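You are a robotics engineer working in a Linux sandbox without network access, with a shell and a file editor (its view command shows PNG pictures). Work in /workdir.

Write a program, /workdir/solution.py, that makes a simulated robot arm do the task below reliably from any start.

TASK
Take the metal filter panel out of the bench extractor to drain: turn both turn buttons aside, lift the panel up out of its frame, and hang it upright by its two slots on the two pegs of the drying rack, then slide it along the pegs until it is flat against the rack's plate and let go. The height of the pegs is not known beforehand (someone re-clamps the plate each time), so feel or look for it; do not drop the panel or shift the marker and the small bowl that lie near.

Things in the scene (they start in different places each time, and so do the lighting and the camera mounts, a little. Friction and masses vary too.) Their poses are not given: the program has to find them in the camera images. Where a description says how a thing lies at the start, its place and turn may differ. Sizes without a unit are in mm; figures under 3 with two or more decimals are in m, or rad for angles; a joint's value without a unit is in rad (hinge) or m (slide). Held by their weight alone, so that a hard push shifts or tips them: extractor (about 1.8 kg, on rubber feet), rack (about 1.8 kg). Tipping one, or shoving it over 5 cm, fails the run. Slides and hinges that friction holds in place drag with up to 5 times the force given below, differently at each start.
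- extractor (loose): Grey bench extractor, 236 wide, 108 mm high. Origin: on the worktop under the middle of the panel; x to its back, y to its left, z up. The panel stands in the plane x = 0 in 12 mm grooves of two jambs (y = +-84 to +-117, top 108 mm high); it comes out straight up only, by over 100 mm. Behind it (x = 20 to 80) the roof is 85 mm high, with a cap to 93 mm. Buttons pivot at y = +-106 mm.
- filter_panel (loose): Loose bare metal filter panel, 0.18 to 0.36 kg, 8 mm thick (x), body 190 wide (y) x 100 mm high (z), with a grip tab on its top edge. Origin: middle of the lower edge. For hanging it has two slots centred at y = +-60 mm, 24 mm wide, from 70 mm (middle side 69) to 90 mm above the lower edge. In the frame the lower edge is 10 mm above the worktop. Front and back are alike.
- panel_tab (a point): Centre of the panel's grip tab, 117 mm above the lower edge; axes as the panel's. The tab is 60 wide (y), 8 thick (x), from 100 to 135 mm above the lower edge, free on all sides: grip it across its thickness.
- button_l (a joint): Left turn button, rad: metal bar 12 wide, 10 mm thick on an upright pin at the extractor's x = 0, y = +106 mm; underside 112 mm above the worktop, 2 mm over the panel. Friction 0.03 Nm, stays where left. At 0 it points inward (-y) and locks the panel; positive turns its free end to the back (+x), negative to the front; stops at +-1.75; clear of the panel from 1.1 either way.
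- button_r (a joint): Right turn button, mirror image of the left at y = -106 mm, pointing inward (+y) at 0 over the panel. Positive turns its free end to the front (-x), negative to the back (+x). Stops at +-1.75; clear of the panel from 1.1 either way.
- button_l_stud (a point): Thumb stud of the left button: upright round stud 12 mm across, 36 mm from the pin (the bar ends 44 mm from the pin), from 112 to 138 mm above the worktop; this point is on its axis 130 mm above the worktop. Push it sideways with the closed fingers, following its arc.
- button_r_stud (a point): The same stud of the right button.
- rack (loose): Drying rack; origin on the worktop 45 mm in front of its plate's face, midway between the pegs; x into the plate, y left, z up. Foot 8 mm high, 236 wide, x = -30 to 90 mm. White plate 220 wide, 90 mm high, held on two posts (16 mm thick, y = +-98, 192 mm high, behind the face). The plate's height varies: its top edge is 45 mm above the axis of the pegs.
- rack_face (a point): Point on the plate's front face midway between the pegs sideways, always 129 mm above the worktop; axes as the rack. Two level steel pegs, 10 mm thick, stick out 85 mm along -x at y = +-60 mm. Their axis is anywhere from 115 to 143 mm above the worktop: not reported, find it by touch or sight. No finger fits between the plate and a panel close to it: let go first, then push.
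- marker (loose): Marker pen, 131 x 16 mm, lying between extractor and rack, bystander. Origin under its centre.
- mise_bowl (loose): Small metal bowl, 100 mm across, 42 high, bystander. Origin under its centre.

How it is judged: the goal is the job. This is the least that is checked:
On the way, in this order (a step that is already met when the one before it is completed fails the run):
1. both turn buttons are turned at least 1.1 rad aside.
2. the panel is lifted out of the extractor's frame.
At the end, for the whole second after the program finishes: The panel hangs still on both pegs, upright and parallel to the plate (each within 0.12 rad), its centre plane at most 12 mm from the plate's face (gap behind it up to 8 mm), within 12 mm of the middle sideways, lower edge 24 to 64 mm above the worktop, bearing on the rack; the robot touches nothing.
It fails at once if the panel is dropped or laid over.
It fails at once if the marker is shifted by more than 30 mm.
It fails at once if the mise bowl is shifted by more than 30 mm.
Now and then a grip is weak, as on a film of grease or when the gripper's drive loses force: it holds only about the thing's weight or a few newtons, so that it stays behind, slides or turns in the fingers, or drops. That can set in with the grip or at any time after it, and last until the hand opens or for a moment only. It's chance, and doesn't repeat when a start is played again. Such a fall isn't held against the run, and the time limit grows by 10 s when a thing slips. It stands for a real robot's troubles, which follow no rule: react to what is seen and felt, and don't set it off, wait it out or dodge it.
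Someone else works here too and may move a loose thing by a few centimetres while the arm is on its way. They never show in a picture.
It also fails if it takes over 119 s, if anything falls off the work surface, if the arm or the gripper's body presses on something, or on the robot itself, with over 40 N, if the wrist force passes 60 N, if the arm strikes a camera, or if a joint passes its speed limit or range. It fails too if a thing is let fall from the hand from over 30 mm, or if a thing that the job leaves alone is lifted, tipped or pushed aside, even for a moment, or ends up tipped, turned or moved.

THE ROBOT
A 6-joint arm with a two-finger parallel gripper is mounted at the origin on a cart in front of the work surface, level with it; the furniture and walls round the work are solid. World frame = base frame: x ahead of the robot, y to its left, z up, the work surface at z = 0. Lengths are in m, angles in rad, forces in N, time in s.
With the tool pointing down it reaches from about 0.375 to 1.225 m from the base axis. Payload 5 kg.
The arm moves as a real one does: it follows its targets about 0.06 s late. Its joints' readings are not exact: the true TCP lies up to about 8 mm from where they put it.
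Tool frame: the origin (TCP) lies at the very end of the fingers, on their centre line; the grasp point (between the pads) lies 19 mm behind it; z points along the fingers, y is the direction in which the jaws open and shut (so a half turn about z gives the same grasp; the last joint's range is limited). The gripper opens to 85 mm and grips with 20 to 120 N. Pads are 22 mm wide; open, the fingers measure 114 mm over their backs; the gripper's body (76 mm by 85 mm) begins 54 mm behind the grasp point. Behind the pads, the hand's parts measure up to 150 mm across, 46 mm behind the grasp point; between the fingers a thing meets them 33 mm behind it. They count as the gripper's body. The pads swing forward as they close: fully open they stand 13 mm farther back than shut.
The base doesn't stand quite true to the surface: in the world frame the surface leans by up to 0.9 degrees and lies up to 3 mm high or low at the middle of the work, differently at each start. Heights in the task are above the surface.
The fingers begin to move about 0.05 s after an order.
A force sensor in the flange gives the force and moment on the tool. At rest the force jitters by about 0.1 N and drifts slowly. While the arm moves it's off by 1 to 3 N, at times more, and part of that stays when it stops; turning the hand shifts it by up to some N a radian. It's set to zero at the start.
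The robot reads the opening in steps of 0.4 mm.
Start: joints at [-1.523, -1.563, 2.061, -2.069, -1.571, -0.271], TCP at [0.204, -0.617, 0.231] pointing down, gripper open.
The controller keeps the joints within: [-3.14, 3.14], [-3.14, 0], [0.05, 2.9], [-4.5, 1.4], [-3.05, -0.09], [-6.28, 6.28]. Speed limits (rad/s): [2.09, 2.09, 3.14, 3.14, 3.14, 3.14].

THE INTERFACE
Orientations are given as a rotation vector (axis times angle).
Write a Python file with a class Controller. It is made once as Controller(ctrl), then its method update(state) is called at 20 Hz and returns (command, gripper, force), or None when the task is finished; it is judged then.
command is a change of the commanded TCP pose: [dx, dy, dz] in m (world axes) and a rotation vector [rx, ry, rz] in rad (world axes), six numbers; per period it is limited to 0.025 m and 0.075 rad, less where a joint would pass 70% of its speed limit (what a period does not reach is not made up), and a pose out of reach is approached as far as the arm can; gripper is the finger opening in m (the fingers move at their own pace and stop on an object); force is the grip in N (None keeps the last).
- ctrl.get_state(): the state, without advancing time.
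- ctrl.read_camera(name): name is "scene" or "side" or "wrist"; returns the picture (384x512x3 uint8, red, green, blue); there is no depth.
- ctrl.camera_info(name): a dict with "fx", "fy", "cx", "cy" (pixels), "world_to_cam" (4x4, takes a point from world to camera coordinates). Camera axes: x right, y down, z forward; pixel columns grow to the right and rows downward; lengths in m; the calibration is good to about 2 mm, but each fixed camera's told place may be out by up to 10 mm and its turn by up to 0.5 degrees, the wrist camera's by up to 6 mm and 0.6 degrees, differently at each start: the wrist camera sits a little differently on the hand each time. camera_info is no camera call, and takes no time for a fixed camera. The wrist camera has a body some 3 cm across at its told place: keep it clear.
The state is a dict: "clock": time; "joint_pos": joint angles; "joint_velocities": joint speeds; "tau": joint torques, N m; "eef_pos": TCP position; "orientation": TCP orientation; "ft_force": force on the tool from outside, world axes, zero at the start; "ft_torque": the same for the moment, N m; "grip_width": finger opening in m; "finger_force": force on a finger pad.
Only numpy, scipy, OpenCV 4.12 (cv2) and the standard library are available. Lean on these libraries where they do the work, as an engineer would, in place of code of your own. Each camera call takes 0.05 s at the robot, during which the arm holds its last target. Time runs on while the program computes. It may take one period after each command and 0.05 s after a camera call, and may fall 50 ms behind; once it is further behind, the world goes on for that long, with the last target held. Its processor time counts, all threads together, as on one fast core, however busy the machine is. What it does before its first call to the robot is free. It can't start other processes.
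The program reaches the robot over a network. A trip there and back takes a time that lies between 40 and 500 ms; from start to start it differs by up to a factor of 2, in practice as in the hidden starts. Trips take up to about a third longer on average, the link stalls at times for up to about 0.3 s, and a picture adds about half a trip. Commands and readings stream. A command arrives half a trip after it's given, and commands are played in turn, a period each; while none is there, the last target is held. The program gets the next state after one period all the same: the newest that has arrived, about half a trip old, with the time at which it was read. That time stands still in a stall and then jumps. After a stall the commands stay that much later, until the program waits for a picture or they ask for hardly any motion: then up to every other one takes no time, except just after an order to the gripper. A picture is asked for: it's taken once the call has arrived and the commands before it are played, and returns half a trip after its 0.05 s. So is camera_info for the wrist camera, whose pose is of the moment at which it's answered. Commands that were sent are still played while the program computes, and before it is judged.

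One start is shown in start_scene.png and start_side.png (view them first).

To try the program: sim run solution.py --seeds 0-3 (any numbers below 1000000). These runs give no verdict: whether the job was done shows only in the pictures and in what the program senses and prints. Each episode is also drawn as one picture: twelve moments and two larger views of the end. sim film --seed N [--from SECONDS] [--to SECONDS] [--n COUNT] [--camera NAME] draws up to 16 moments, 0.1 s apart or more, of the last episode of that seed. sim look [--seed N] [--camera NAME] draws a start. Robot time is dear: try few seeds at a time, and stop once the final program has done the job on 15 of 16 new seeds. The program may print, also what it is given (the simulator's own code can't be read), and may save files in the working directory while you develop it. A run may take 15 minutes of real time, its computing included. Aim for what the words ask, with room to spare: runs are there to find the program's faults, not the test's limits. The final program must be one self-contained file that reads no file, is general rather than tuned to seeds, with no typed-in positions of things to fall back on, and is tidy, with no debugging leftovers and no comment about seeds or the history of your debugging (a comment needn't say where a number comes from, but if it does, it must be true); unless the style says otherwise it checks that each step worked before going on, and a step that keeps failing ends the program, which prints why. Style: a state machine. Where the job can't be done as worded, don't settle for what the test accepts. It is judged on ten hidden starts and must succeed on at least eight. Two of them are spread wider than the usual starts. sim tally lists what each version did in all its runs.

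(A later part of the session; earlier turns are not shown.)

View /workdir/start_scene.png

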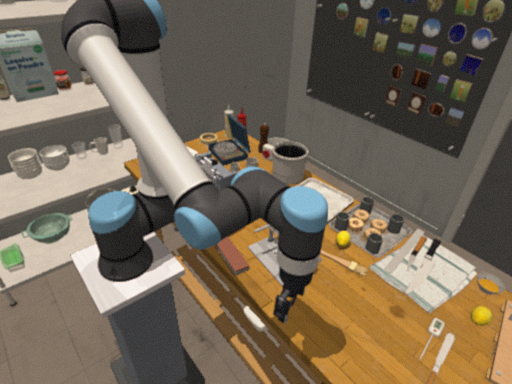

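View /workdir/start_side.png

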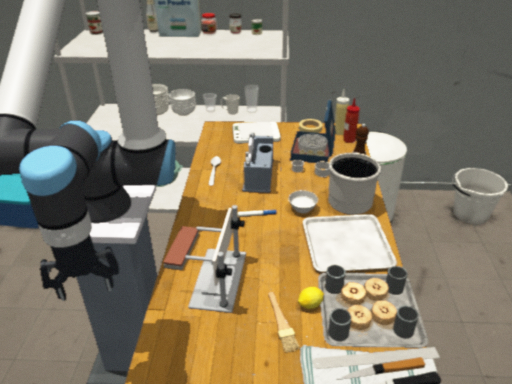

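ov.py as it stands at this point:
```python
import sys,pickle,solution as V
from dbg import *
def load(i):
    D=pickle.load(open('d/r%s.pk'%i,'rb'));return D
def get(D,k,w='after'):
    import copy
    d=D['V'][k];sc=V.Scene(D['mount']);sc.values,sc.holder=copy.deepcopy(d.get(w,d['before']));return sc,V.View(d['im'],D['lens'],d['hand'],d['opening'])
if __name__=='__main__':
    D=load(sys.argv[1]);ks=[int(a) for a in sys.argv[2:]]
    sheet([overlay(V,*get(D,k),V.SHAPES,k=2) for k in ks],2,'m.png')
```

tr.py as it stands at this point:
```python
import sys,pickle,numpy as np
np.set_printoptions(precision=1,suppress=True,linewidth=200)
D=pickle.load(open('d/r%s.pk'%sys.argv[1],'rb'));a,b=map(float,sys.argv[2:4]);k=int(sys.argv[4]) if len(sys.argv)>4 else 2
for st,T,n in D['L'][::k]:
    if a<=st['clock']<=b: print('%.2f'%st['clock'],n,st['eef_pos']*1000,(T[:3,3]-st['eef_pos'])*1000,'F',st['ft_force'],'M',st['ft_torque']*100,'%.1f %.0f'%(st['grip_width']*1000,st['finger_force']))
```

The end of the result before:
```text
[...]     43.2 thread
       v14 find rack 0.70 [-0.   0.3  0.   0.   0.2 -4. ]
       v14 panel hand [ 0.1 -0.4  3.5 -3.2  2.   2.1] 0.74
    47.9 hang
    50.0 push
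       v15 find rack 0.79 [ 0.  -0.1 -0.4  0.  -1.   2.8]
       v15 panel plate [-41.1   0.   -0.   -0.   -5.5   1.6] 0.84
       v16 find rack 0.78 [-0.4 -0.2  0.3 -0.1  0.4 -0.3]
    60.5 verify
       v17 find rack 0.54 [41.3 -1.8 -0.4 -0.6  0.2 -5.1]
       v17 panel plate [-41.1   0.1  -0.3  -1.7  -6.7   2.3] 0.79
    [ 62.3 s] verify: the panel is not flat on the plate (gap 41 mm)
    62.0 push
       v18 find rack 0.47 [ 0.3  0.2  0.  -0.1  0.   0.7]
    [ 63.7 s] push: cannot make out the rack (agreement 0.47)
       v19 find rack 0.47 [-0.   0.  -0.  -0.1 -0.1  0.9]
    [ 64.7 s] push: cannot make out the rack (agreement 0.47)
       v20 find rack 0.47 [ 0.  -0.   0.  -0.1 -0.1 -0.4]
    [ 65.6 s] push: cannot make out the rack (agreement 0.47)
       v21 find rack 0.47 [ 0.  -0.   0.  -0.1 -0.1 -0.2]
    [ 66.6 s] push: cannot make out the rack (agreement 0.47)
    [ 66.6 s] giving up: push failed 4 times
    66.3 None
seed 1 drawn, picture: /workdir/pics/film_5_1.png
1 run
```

```bash
cd /workdir; python3 ov.py 215041655 11 12 14 17; python3 tr.py 215041655 36 50.5 3; python3 tr.py 215041655 55 60.5 2
```

View /workdir/m.png

View /workdir/pics/film_5_1.png

```text
36.21 grasp [ 487.7 -213.   148.9] [0.6 0.2 0.3] F [-5.7  9.2  0.1] M [ 2.9  0.3 11.3] 29.9 0
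36.36 grasp [ 487.9 -212.9  149. ] [ 0.3  0.2 -5.7] F [-6.   9.4  0.3] M [ 2.9  0.  11.2] 29.9 0
36.51 grasp [ 488.4 -212.9  148.2] [ -0.4   0.2 -13.8] F [-6.   9.1  0.7] M [ 1.4 -1.2 11.6] 29.9 0
36.66 grasp [ 488.3 -212.8  141.2] [ -0.4   0.2 -15.6] F [-6.3  9.1  0.5] M [ 3.2  0.9 12. ] 29.9 0
36.81 grasp [ 488.  -212.7  132.2] [ -0.3   0.1 -15.4] F [-6.4  9.2  0. ] M [ 3.   0.6 11.3] 29.9 0
36.96 grasp [ 487.9 -212.6  123.4] [ -0.3   0.1 -15.4] F [-6.   9.7  1. ] M [ 3.2  0.9 10.9] 29.9 0
37.11 grasp [ 487.7 -212.6  114.6] [ -0.3   0.1 -14.4] F [-5.9  9.8  0.1] M [ 3.1 -0.2 11. ] 29.9 0
37.26 grasp [ 487.5 -212.5  105.7] [-0.1  0.  -6.6] F [-6.5  9.8  0.3] M [ 2.9  0.8 11.6] 29.9 0
37.41 grasp [ 487.3 -212.4   99.3] [ 0.1 -0.1 -0.1] F [-5.7  9.8 -0.4] M [ 3.5  0.4 11.8] 29.9 0
37.56 grasp [ 487.4 -212.5   99.1] [ 0.  -0.   0.1] F [-5.8  9.5  0.4] M [ 3.2  0.3 10.6] 29.9 0
37.70 grasp [ 487.4 -212.5   99.2] [-0. -0.  0.] F [-5.9  9.4  0.2] M [ 2.5 -0.2 10.4] 27.7 0
37.86 grasp [ 487.5 -212.6   99.3] [-0.1  0.1 -0.1] F [-5.1  9.7  2.7] M [ 9.  -3.2 11.7] 6.8 97
38.01 lift [ 487.5 -212.6   99.3] [-0.1  0.1  0.5] F [-5.9  9.6  2.2] M [ 6.3  9.2 12. ] 6.8 97
38.16 lift [ 487.5 -212.6   99.3] [0.  0.1 5.9] F [-6.2  9.6  2.2] M [ 6.2  8.8 11.6] 6.8 97
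38.30 lift [ 487.2 -212.3  100.4] [ 0.4 -0.3 10.8] F [-5.8  9.2 -3.6] M [ 1.7 -1.1 10.8] 6.8 97
38.46 lift [ 487.4 -212.3  106.4] [ 0.4 -0.3 10.7] F [-5.9  9.8 -2.9] M [ 1.5  0.3 10. ] 6.8 97
38.61 lift [ 487.5 -212.4  112.5] [ 0.3 -0.2  6.7] F [-5.7  9.5 -3.3] M [ 1.3  0.3 11.3] 6.8 97
38.76 lift [ 487.6 -212.5  118. ] [ 0.1 -0.1  1.2] F [-5.8  9.4 -1.8] M [ 2.3  1.1 10.9] 6.8 97
39.42 lift [ 487.6 -212.4  118.9] [ 0.3 -0.2  6. ] F [-5.9  9.3 -3.1] M [ 2.5  0.3 11.3] 6.8 97
39.58 lift [ 487.5 -212.4  119.3] [ 0.7 -0.4 23. ] F [-6.   9.6 -4.4] M [ 3.8  2.7 10.3] 6.8 97
39.73 lift [ 487.7 -212.4  130.2] [ 0.8 -0.4 29.5] F [-5.7  9.3 -4. ] M [-4.8 -1.6 10.6] 6.8 97
39.85 lift [ 488.1 -212.6  144.5] [ 0.8 -0.4 32.6] F [-6.6  9.3 -3.1] M [ 0.4 -0.4 11.9] 6.8 97
40.02 lift [ 488.6 -212.8  164.2] [ 0.6 -0.2 30.2] F [-5.6  9.   0.5] M [ 2.8 -3.8 13.1] 6.8 97
40.17 lift [ 488.5 -212.6  175.1] [ 1.  -0.5 36.7] F [-6.2 10.  -3.4] M [ 1.6  1.2 10.9] 6.8 97
40.32 lift [ 489.  -212.9  191.8] [ 0.8 -0.4 35.4] F [-5.9  9.4 -2.9] M [ 0.8  0.9 10.6] 6.8 97
40.48 carry [ 489.3 -213.   210.1] [ 0.5 -0.3 24.5] F [-6.1  9.2 -3.3] M [ 1.1  0.6 11.6] 6.8 97
40.62 carry [ 489.8 -213.2  226.1] [ 0.1 -0.  30.3] F [-5.5  9.3 -1.6] M [ 3.  -0.4 10.9] 6.8 97
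40.77 carry [ 489.6 -213.1  233.5] [ 0.2 -0.2 50.1] F [-5.9  9.8 -4.9] M [ 0.7  0.3 11. ] 6.8 97
40.92 carry [ 489.5 -213.   252. ] [ 0.4 -0.3 42.5] F [-5.6  9.6 -4.3] M [-1.  -1.9 11. ] 6.8 97
41.08 carry [ 489.9 -213.3  281.8] [-0.7 11.3 12.8] F [-6.1  9.7 -1. ] M [ 2.7  0.9 11.6] 6.8 97
41.22 carry [ 489.9 -213.3  294. ] [-2.4 39.6  0.6] F [-5.6  8.3 -2. ] M [-13.6   3.   11.1] 6.8 97
41.38 carry [ 489.2 -203.3  294.4] [-4.3 74.9  0.2] F [-6.   7.  -1.7] M [-30.1  -1.2  11. ] 6.8 97
41.52 carry [ 487.6 -176.4  294.3] [-5.8 98.9  0.4] F [-5.8  6.9 -2.3] M [-30.6  -0.8  11.4] 6.8 97
41.67 carry [ 485.  -132.6  294.3] [ -6.2 106.    0.4] F [-6.1  9.2 -4. ] M [-5.8  1.4 10.9] 6.8 97
41.82 carry [482.2 -84.4 294.4] [ -6.3 108.7   0.3] F [-6.5  9.  -2.5] M [ 1.9  4.  11.7] 6.8 97
41.98 carry [479.  -30.6 294.4] [ -6.1 105.8   0.3] F [-5.3  9.1 -2.4] M [ 2.5  2.7 11.3] 6.8 97
42.12 carry [476.   20.3 294.4] [ -6.2 105.8   0.3] F [-6.5  9.2 -2.5] M [ 3.1  1.9 12.5] 6.8 97
42.27 carry [473.   71.2 294.4] [ -6.1 105.8   0.3] F [-4.   9.3 -1.9] M [ 3.3  3.  11. ] 6.8 97
42.42 carry [470.1 119.2 294.5] [ -6.3 108.7   0.3] F [-5.9  9.6 -3.1] M [ 4.6  2.7 11.6] 6.8 97
42.57 carry [467.1 170.1 294.5] [ -6.  103.1   0.3] F [-5.3 10.9 -2. ] M [ 4.6  1.8 12.3] 6.8 97
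42.72 carry [464.1 221.  294.6] [-4.6 80.5  0.3] F [-4.7  9.5 -1.7] M [ 4.1  1.6 12.6] 6.8 97
42.88 carry [461.2 269.9 294.6] [-2.3 42.8  0.3] F [-4.6 11.2 -3.1] M [37.9  3.2 11.8] 6.8 97
43.02 carry [459.4 299.7 294.5] [-0.6 13.1  0.3] F [-5.2 10.8 -2.7] M [37.3  2.5 13. ] 6.8 97
43.17 carry [458.6 312.3 294.6] [0.2 0.4 0.3] F [-4.8 12.1 -2.7] M [37.7  2.  12. ] 6.8 97
43.82 thread [458.7 312.7 294.5] [  1.   -0.1 -10.5] F [-4.7 10.  -3.2] M [ 5.9 -0.4 12.9] 6.8 97
43.97 thread [459.  312.7 292.9] [  2.6  -0.4 -35.8] F [-4.9 10.1 -0.7] M [ 7.4  0.8 13.2] 6.8 97
44.12 thread [460.2 312.6 277.3] [  4.6  -0.8 -63.4] F [-5.1 10.  -0.9] M [ 7.6  1.6 13. ] 6.8 97
44.26 thread [462.5 312.3 247.6] [  5.5  -0.9 -76.8] F [-5.6 10.  -1.1] M [ 5.2  6.  12.7] 6.8 97
44.41 thread [465.7 311.8 201.8] [  4.3  -0.7 -58. ] F [-4.6  9.8 -4. ] M [ 6.3 -0.8 12.5] 6.8 97
44.57 thread [468.2 311.1 160.4] [  2.6  -0.2 -27.3] F [-4.2  9.8 -4. ] M [ 4.2 -0.6 12.5] 6.8 97
44.72 thread [469.8 310.8 138.6] [ 1.   0.1 -5.6] F [-5.7  9.7 -4.9] M [-0.6  6.2 13.3] 6.8 97
44.87 thread [470.3 310.8 132.4] [0.5 0.2 0.6] F [-4.7  9.6 -3.1] M [ 6.6  0.8 12.5] 6.8 97
45.68 thread [470.6 310.9 132.8] [2.2 0.1 0.1] F [-4.6  9.5 -2.4] M [ 7.  -0.5 11.8] 6.8 97
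45.83 thread [470.6 310.9 132.8] [ 7.4  0.3 -0.1] F [-5.2  9.7 -2.8] M [ 9.4  8.3 12. ] 6.8 97
45.98 thread [474.3 311.1 132.6] [5.4 0.1 0. ] F [-5.1  9.5 -3. ] M [ 4.7  1.9 14.4] 6.8 97
46.13 thread [478.5 311.1 132.5] [ 4.3 -0.1  0.1] F [-4.9 10.1 -3. ] M [-0.1 -5.  13.6] 6.8 97
46.28 thread [480.3 311.1 132.4] [ 5.5 -0.2  0.1] F [-5.  10.  -2.9] M [ 1.6  1.6 13.8] 6.8 97
46.43 thread [483.3 310.9 132.4] [ 5.5 -0.2  0.1] F [-5.3  9.9 -3. ] M [ 2.4 -0.1 12.6] 6.8 97
46.58 thread [486.3 310.8 132.3] [ 5.5 -0.2  0.1] F [-5.5  9.8 -3. ] M [ 1.4  0.2 13.5] 6.8 97
46.73 thread [489.3 310.6 132.2] [ 5.5 -0.2  0.1] F [-5.   9.5 -2.9] M [ 2.3 -0.7 12.8] 6.8 97
46.88 thread [492.1 310.5 132.2] [ 5.6 -0.2  0.1] F [-4.8 10.1 -2.7] M [ 2.1 -0.  13. ] 6.8 97
47.03 thread [495.3 310.4 132.1] [ 5.1 -0.2  0.1] F [-5.2 10.1 -2.7] M [ 1.7  0.3 12.7] 6.8 97
47.18 thread [498.3 310.2 132.1] [ 4.8 -0.2  0.2] F [-5.   9.5 -3. ] M [ 1.5  0.4 13.2] 6.8 97
47.33 thread [500.5 310.1 132. ] [ 9.4 -0.4  0. ] F [-5.4  9.8 -2.7] M [ 2.1  4.2 14.1] 6.8 97
47.48 thread [504.1 309.9 131.9] [12.8 -0.5  0. ] F [-5.2  9.8 -2.5] M [ 2.2  3.8 12.8] 6.8 97
47.63 thread [511.5 309.6 131.8] [12.3 -0.5 -0. ] F [-5.   9.6 -3. ] M [ 1.7  1.1 12.9] 6.8 97
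47.78 thread [518.4 309.3 131.7] [11.5 -0.5  0. ] F [-5.3 10.2 -2.5] M [ 2.1  0.  12.6] 6.8 97
47.93 hang [525.3 308.9 131.5] [ 5.4 -0.2  0.1] F [-4.6  9.7 -2.8] M [ 2.5  0.1 13. ] 6.8 97
48.08 hang [530.3 308.7 131.5] [0.4 0.1 0.2] F [-3.8  9.7 -2.7] M [  1.1 -13.2  12.7] 6.8 97
48.23 hang [530.5 308.7 131.4] [ 0.2  0.1 -0.1] F [-4.8 10.1 -2.4] M [ 2.2  0.8 12.3] 6.8 97
48.38 hang [530.5 308.7 131.4] [ 0.2  0.  -0.7] F [-4.8  9.9 -2.4] M [ 2.5  0.9 12.8] 6.8 97
48.53 hang [530.5 308.7 130.9] [ 0.2  0.  -0.8] F [-4.6  9.8 -2.5] M [ 2.   0.3 11.8] 6.8 97
48.68 hang [530.5 308.7 130.3] [ 0.2  0.  -0.8] F [-5.  10.  -1.9] M [ 2.5  6.  12.2] 6.8 97
48.83 hang [530.7 308.7 130. ] [-0.1 -0.   0.2] F [-6.5  9.7  4.3] M [-28.2  49.1   7.3] 6.8 98
48.98 hang [530.9 308.8 130. ] [-0.4 -0.1  0.2] F [-4.8  9.8  3.6] M [-21.    8.2   8.6] 6.8 99
49.12 hang [530.5 308.7 130.1] [-0.  0.  0.] F [-4.8  9.7  0.3] M [ 2.   1.7 13. ] 9.1 0
49.28 hang [530.5 308.7 130.1] [-0. -0. -0.] F [-4.7  9.8  0.4] M [ 3.2 -0.5 12.6] 22.0 0
49.43 hang [530.5 308.7 130.1] [0.1 0.  5.5] F [-4.4  9.4  0.5] M [ 2.4 -0.6 12.7] 22.0 0
49.58 hang [530.5 308.7 130.2] [ 0.4  0.  21.9] F [-4.6  9.9 -0.8] M [ 2.4 -1.1 12.6] 22.0 0
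49.73 hang [530.4 308.6 138.5] [ 0.8  0.1 30.2] F [-4.6  9.1 -1. ] M [ 1.6  0.5 11.9] 22.0 0
49.88 hang [531.  308.7 155.3] [ 0.5  0.  28. ] F [-4.8  9.8 -0.1] M [ 1.4 -0.3 12.6] 22.0 0
50.02 push [531.3 308.8 171.9] [ 0.2  0.  19.2] F [-4.7 10.5 -0.4] M [ 1.5  0.3 12.8] 22.0 0
50.18 push [531.7 308.8 185.1] [-0.2 -0.1 28. ] F [-4.8 10.  -0.1] M [ 2.8 -1.5 13.1] 22.0 0
50.33 push [531.2 308.7 195.4] [ 0.3  0.1 29.6] F [-4.7 10.  -1.8] M [ 2.3 -0.8 12.4] 22.0 0
50.48 push [531.6 308.8 217.5] [-0.1 -0.8  8.1] F [-4.4  9.6  1.8] M [ 2.3 -0.8 13. ] 22.0 0
55.02 push [501.3 309.3 146.9] [  3.3  -0.2 -23.6] F [-9.4  3.4 -0.7] M [ 2.8 65.2 -0.2] 40.2 0
55.12 push [502.6 309.2 137.6] [  3.   -0.2 -22.1] F [-9.8  3.2 -1.1] M [ 2.7 66.2  0.2] 40.2 0
55.23 push [503.8 309.1 129. ] [  2.1  -0.2 -15. ] F [-9.6  3.  -1.6] M [ 2.6 63.9  1.1] 40.2 0
55.33 push [505.  309.  119.8] [ 0.8 -0.1 -5.9] F [-8.8  3.1 -1.8] M [ 2.1 65.7  0.7] 40.2 0
55.42 push [505.6 308.9 114.2] [ 0.2  0.1 -0.2] F [-9.3  2.9 -2.1] M [ 2.3 67.3 -0.2] 40.2 0
55.52 push [505.7 308.9 113.7] [0.5 0.  0.2] F [-9.4  3.4 -1.3] M [ 2.8 64.5  0.6] 40.2 0
55.62 push [505.8 308.9 113.9] [ 2.5 -0.1  0. ] F [-9.6  3.3 -1.2] M [ 2.1 65.5  1.1] 40.2 0
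55.73 push [505.9 309.  113.9] [ 5.  -0.2 -0.1] F [-10.    3.   -1.6] M [ 2.7 68.7  0.8] 40.2 0
55.83 push [506.8 308.9 113.9] [ 6.5 -0.3 -0.1] F [-9.6  3.2 -1.7] M [ 3.1 69.   0.5] 40.2 0
55.92 push [509.2 308.8 113.9] [ 6.6 -0.3 -0.1] F [-9.6  3.4 -1.8] M [ 2.9 65.6  0.4] 40.2 0
56.02 push [511.7 308.7 113.8] [ 6.5 -0.3 -0.1] F [-10.    3.   -1.6] M [ 2.8 64.4  1.3] 40.2 0
56.12 push [514.2 308.6 113.8] [ 6.5 -0.3 -0.1] F [-9.7  3.4 -1.7] M [ 2.5 65.2  0.6] 40.2 0
56.23 push [516.7 308.5 113.7] [ 6.5 -0.3 -0.1] F [-9.5  3.  -1.3] M [ 2.8 65.6  0.2] 40.2 0
56.33 push [519.2 308.3 113.6] [ 6.6 -0.3 -0.1] F [-10.6   3.1  -1.6] M [ 1.5 83.4 -0.8] 40.2 0
56.42 push [521.6 308.2 113.6] [ 6.6 -0.3 -0.1] F [-10.3   3.   -1.8] M [ 4.  83.   0.9] 40.2 0
56.52 push [524.1 308.1 113.5] [ 6.6 -0.3 -0.1] F [-10.7   2.9  -2. ] M [ 2.9 82.9 -0.7] 40.2 0
56.62 push [526.6 308.  113.5] [ 6.6 -0.3 -0.1] F [-10.4   2.8  -2. ] M [ 3.6 82.2  0.5] 40.2 0
56.73 push [529.1 307.9 113.4] [ 6.6 -0.3 -0.1] F [-10.3   3.2  -1.7] M [ 2.8 83.9  0.2] 40.2 0
56.83 push [531.6 307.8 113.4] [ 6.6 -0.3 -0.1] F [-10.4   3.3  -1.6] M [ 3.5 83.2  1.1] 40.2 0
56.92 push [533.9 307.7 113.3] [ 6.8 -0.3 -0.1] F [-10.7   3.1  -1. ] M [ 3.4 84.   0.5] 40.2 0
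57.02 push [536.6 307.6 113.3] [ 6.6 -0.3 -0.1] F [-10.6   3.1  -1.7] M [ 3.7 83.2  0.7] 40.2 0
57.12 push [539.1 307.5 113.3] [ 6.6 -0.3 -0.1] F [-10.4   2.9  -1.4] M [ 2.9 83.4  0.1] 40.2 0
57.23 push [541.6 307.3 113.2] [ 6.6 -0.3 -0.1] F [-10.5   3.6  -2. ] M [ 3.8 83.6  0.4] 40.2 0
57.33 push [544.1 307.2 113.2] [ 6.6 -0.3 -0.1] F [-10.3   3.6  -1.8] M [ 3.1 82.8 -0.3] 40.2 0
57.42 push [546.6 307.1 113.1] [ 5.3 -0.2 -0.1] F [-10.5   3.4  -1.4] M [ 3.  83.8  0.6] 40.2 0
57.52 push [549.1 307.  113.1] [ 3.  -0.1 -0. ] F [-10.6   3.6  -1.5] M [ 4.4 83.4  0. ] 40.2 0
57.62 push [551.2 306.9 113. ] [ 1.1 -0.1  0. ] F [-10.    3.4  -1.5] M [ 3.4 77.9  0.4] 40.2 0
57.72 push [551.9 306.9 113. ] [ 0.7 -0.   0. ] F [-10.    3.2  -1.2] M [ 3.1 82.5  0.7] 40.2 0
57.83 push [552.1 306.9 113. ] [ 0.8 -0.   0. ] F [-10.2   3.4  -1. ] M [ 3.1 82.6 -0.2] 40.2 0
57.92 push [552.4 306.8 113. ] [ 0.8 -0.   0. ] F [-10.2   3.6  -1.1] M [ 3.5 83.9  0.3] 40.2 0
58.02 push [552.7 306.8 113. ] [ 0.8 -0.   0. ] F [-10.5   3.4  -1.1] M [ 3.  84.5  0.2] 40.2 0
58.12 push [552.9 306.8 113. ] [ 0.8 -0.   0. ] F [-10.6   3.3  -1. ] M [ 3.8 83.1  0.2] 40.2 0
58.23 push [553.2 306.8 113. ] [ 0.7 -0.   0. ] F [-10.4   3.5  -1.5] M [ 3.8 83.4  0.6] 40.2 0
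58.33 push [553.5 306.8 113. ] [ 0.5 -0.   0. ] F [-10.3   3.6  -1.4] M [ 3.5 82.8 -0.3] 40.2 0
58.42 push [553.8 306.8 113. ] [ 0.6 -0.   0. ] F [-10.3   3.6  -1.6] M [ 3.5 82.9  0.6] 40.2 0
58.52 push [553.9 306.8 113. ] [ 0.8 -0.   0. ] F [-10.5   3.4  -1.3] M [ 2.1 84.2 -0.3] 40.2 0
58.62 push [554.1 306.8 113. ] [ 0.9 -0.   0. ] F [-10.5   3.5  -1.4] M [ 3.2 82.2  0.3] 40.2 0
58.73 push [554.4 306.8 113. ] [ 0.8 -0.   0. ] F [-10.4   3.2  -1.6] M [ 2.6 83.1  0.3] 40.2 0
58.83 push [554.7 306.7 113. ] [ 0.8 -0.   0. ] F [-10.4   3.2  -1.6] M [ 2.4 82.7 -0. ] 40.2 0
58.92 push [555.  306.7 113. ] [ 0.8 -0.   0. ] F [-10.4   3.4  -1.8] M [ 3.1 82.7  0.4] 40.2 0
59.02 push [555.3 306.7 113. ] [ 0.8 -0.   0. ] F [-10.4   3.2  -1.9] M [ 3.5 82.5  0.2] 40.2 0
59.12 push [555.6 306.7 112.9] [ 0.9 -0.   0. ] F [-10.6   2.9  -1.9] M [ 3.3 83.   0.6] 40.2 0
59.22 push [555.9 306.7 112.9] [ 0.9 -0.   0. ] F [-10.7   3.2  -1.6] M [ 3.5 82.5  0.4] 40.2 0
59.32 push [556.2 306.7 112.9] [ 0.9 -0.   0. ] F [-10.4   2.9  -1.7] M [ 2.9 83.   1.2] 40.2 0
59.42 push [556.5 306.7 112.9] [ 0.8 -0.   0. ] F [-10.3   3.2  -1.6] M [ 3.2 83.   0.3] 40.2 0
59.52 push [556.8 306.6 112.9] [ 0.8 -0.   0. ] F [-10.5   3.   -1.8] M [ 3.  82.9  0.5] 40.2 0
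59.62 push [557.1 306.6 112.9] [ 0.8 -0.   0. ] F [-10.5   3.2  -1.3] M [ 3.3 83.6 -0.5] 40.2 0
59.73 push [557.4 306.6 112.9] [ 0.8 -0.   0. ] F [-10.7   3.3  -1.5] M [ 3.1 84.7 -0.9] 40.2 0
59.83 push [557.7 306.6 112.9] [ 0.8 -0.   0. ] F [-10.6   3.1  -1.6] M [ 3.1 87.5 -1.2] 40.2 1
59.92 push [558.  306.6 112.9] [ 0.8 -0.   0. ] F [-10.5   3.1  -1.4] M [ 4.5 86.  -1.2] 40.2 0
60.02 push [558.3 306.6 112.9] [ 0.9 -0.   0. ] F [-12.2   3.4  -1. ] M [  4.5 118.6  -4.1] 40.2 1
60.12 push [558.4 306.6 112.8] [-1.8  0.1  0.2] F [-14.4   3.5   0.4] M [  0.9 169.8  -9.8] 40.2 2
60.23 push [558.7 306.6 112.8] [-7.   0.3  0.3] F [-15.    2.8   0.5] M [ -4.2 175.2 -12.3] 40.2 3
60.33 push [558.3 306.6 112.9] [-11.6   0.5   0.3] F [-9.1  2.9 -1.9] M [ 2.7 57.8  1.4] 40.2 0
60.42 push [554.9 306.7 113. ] [-10.7   0.5   0.2] F [-9.4  3.1 -2.6] M [ 1.9 62.3  1.2] 40.2 0
```

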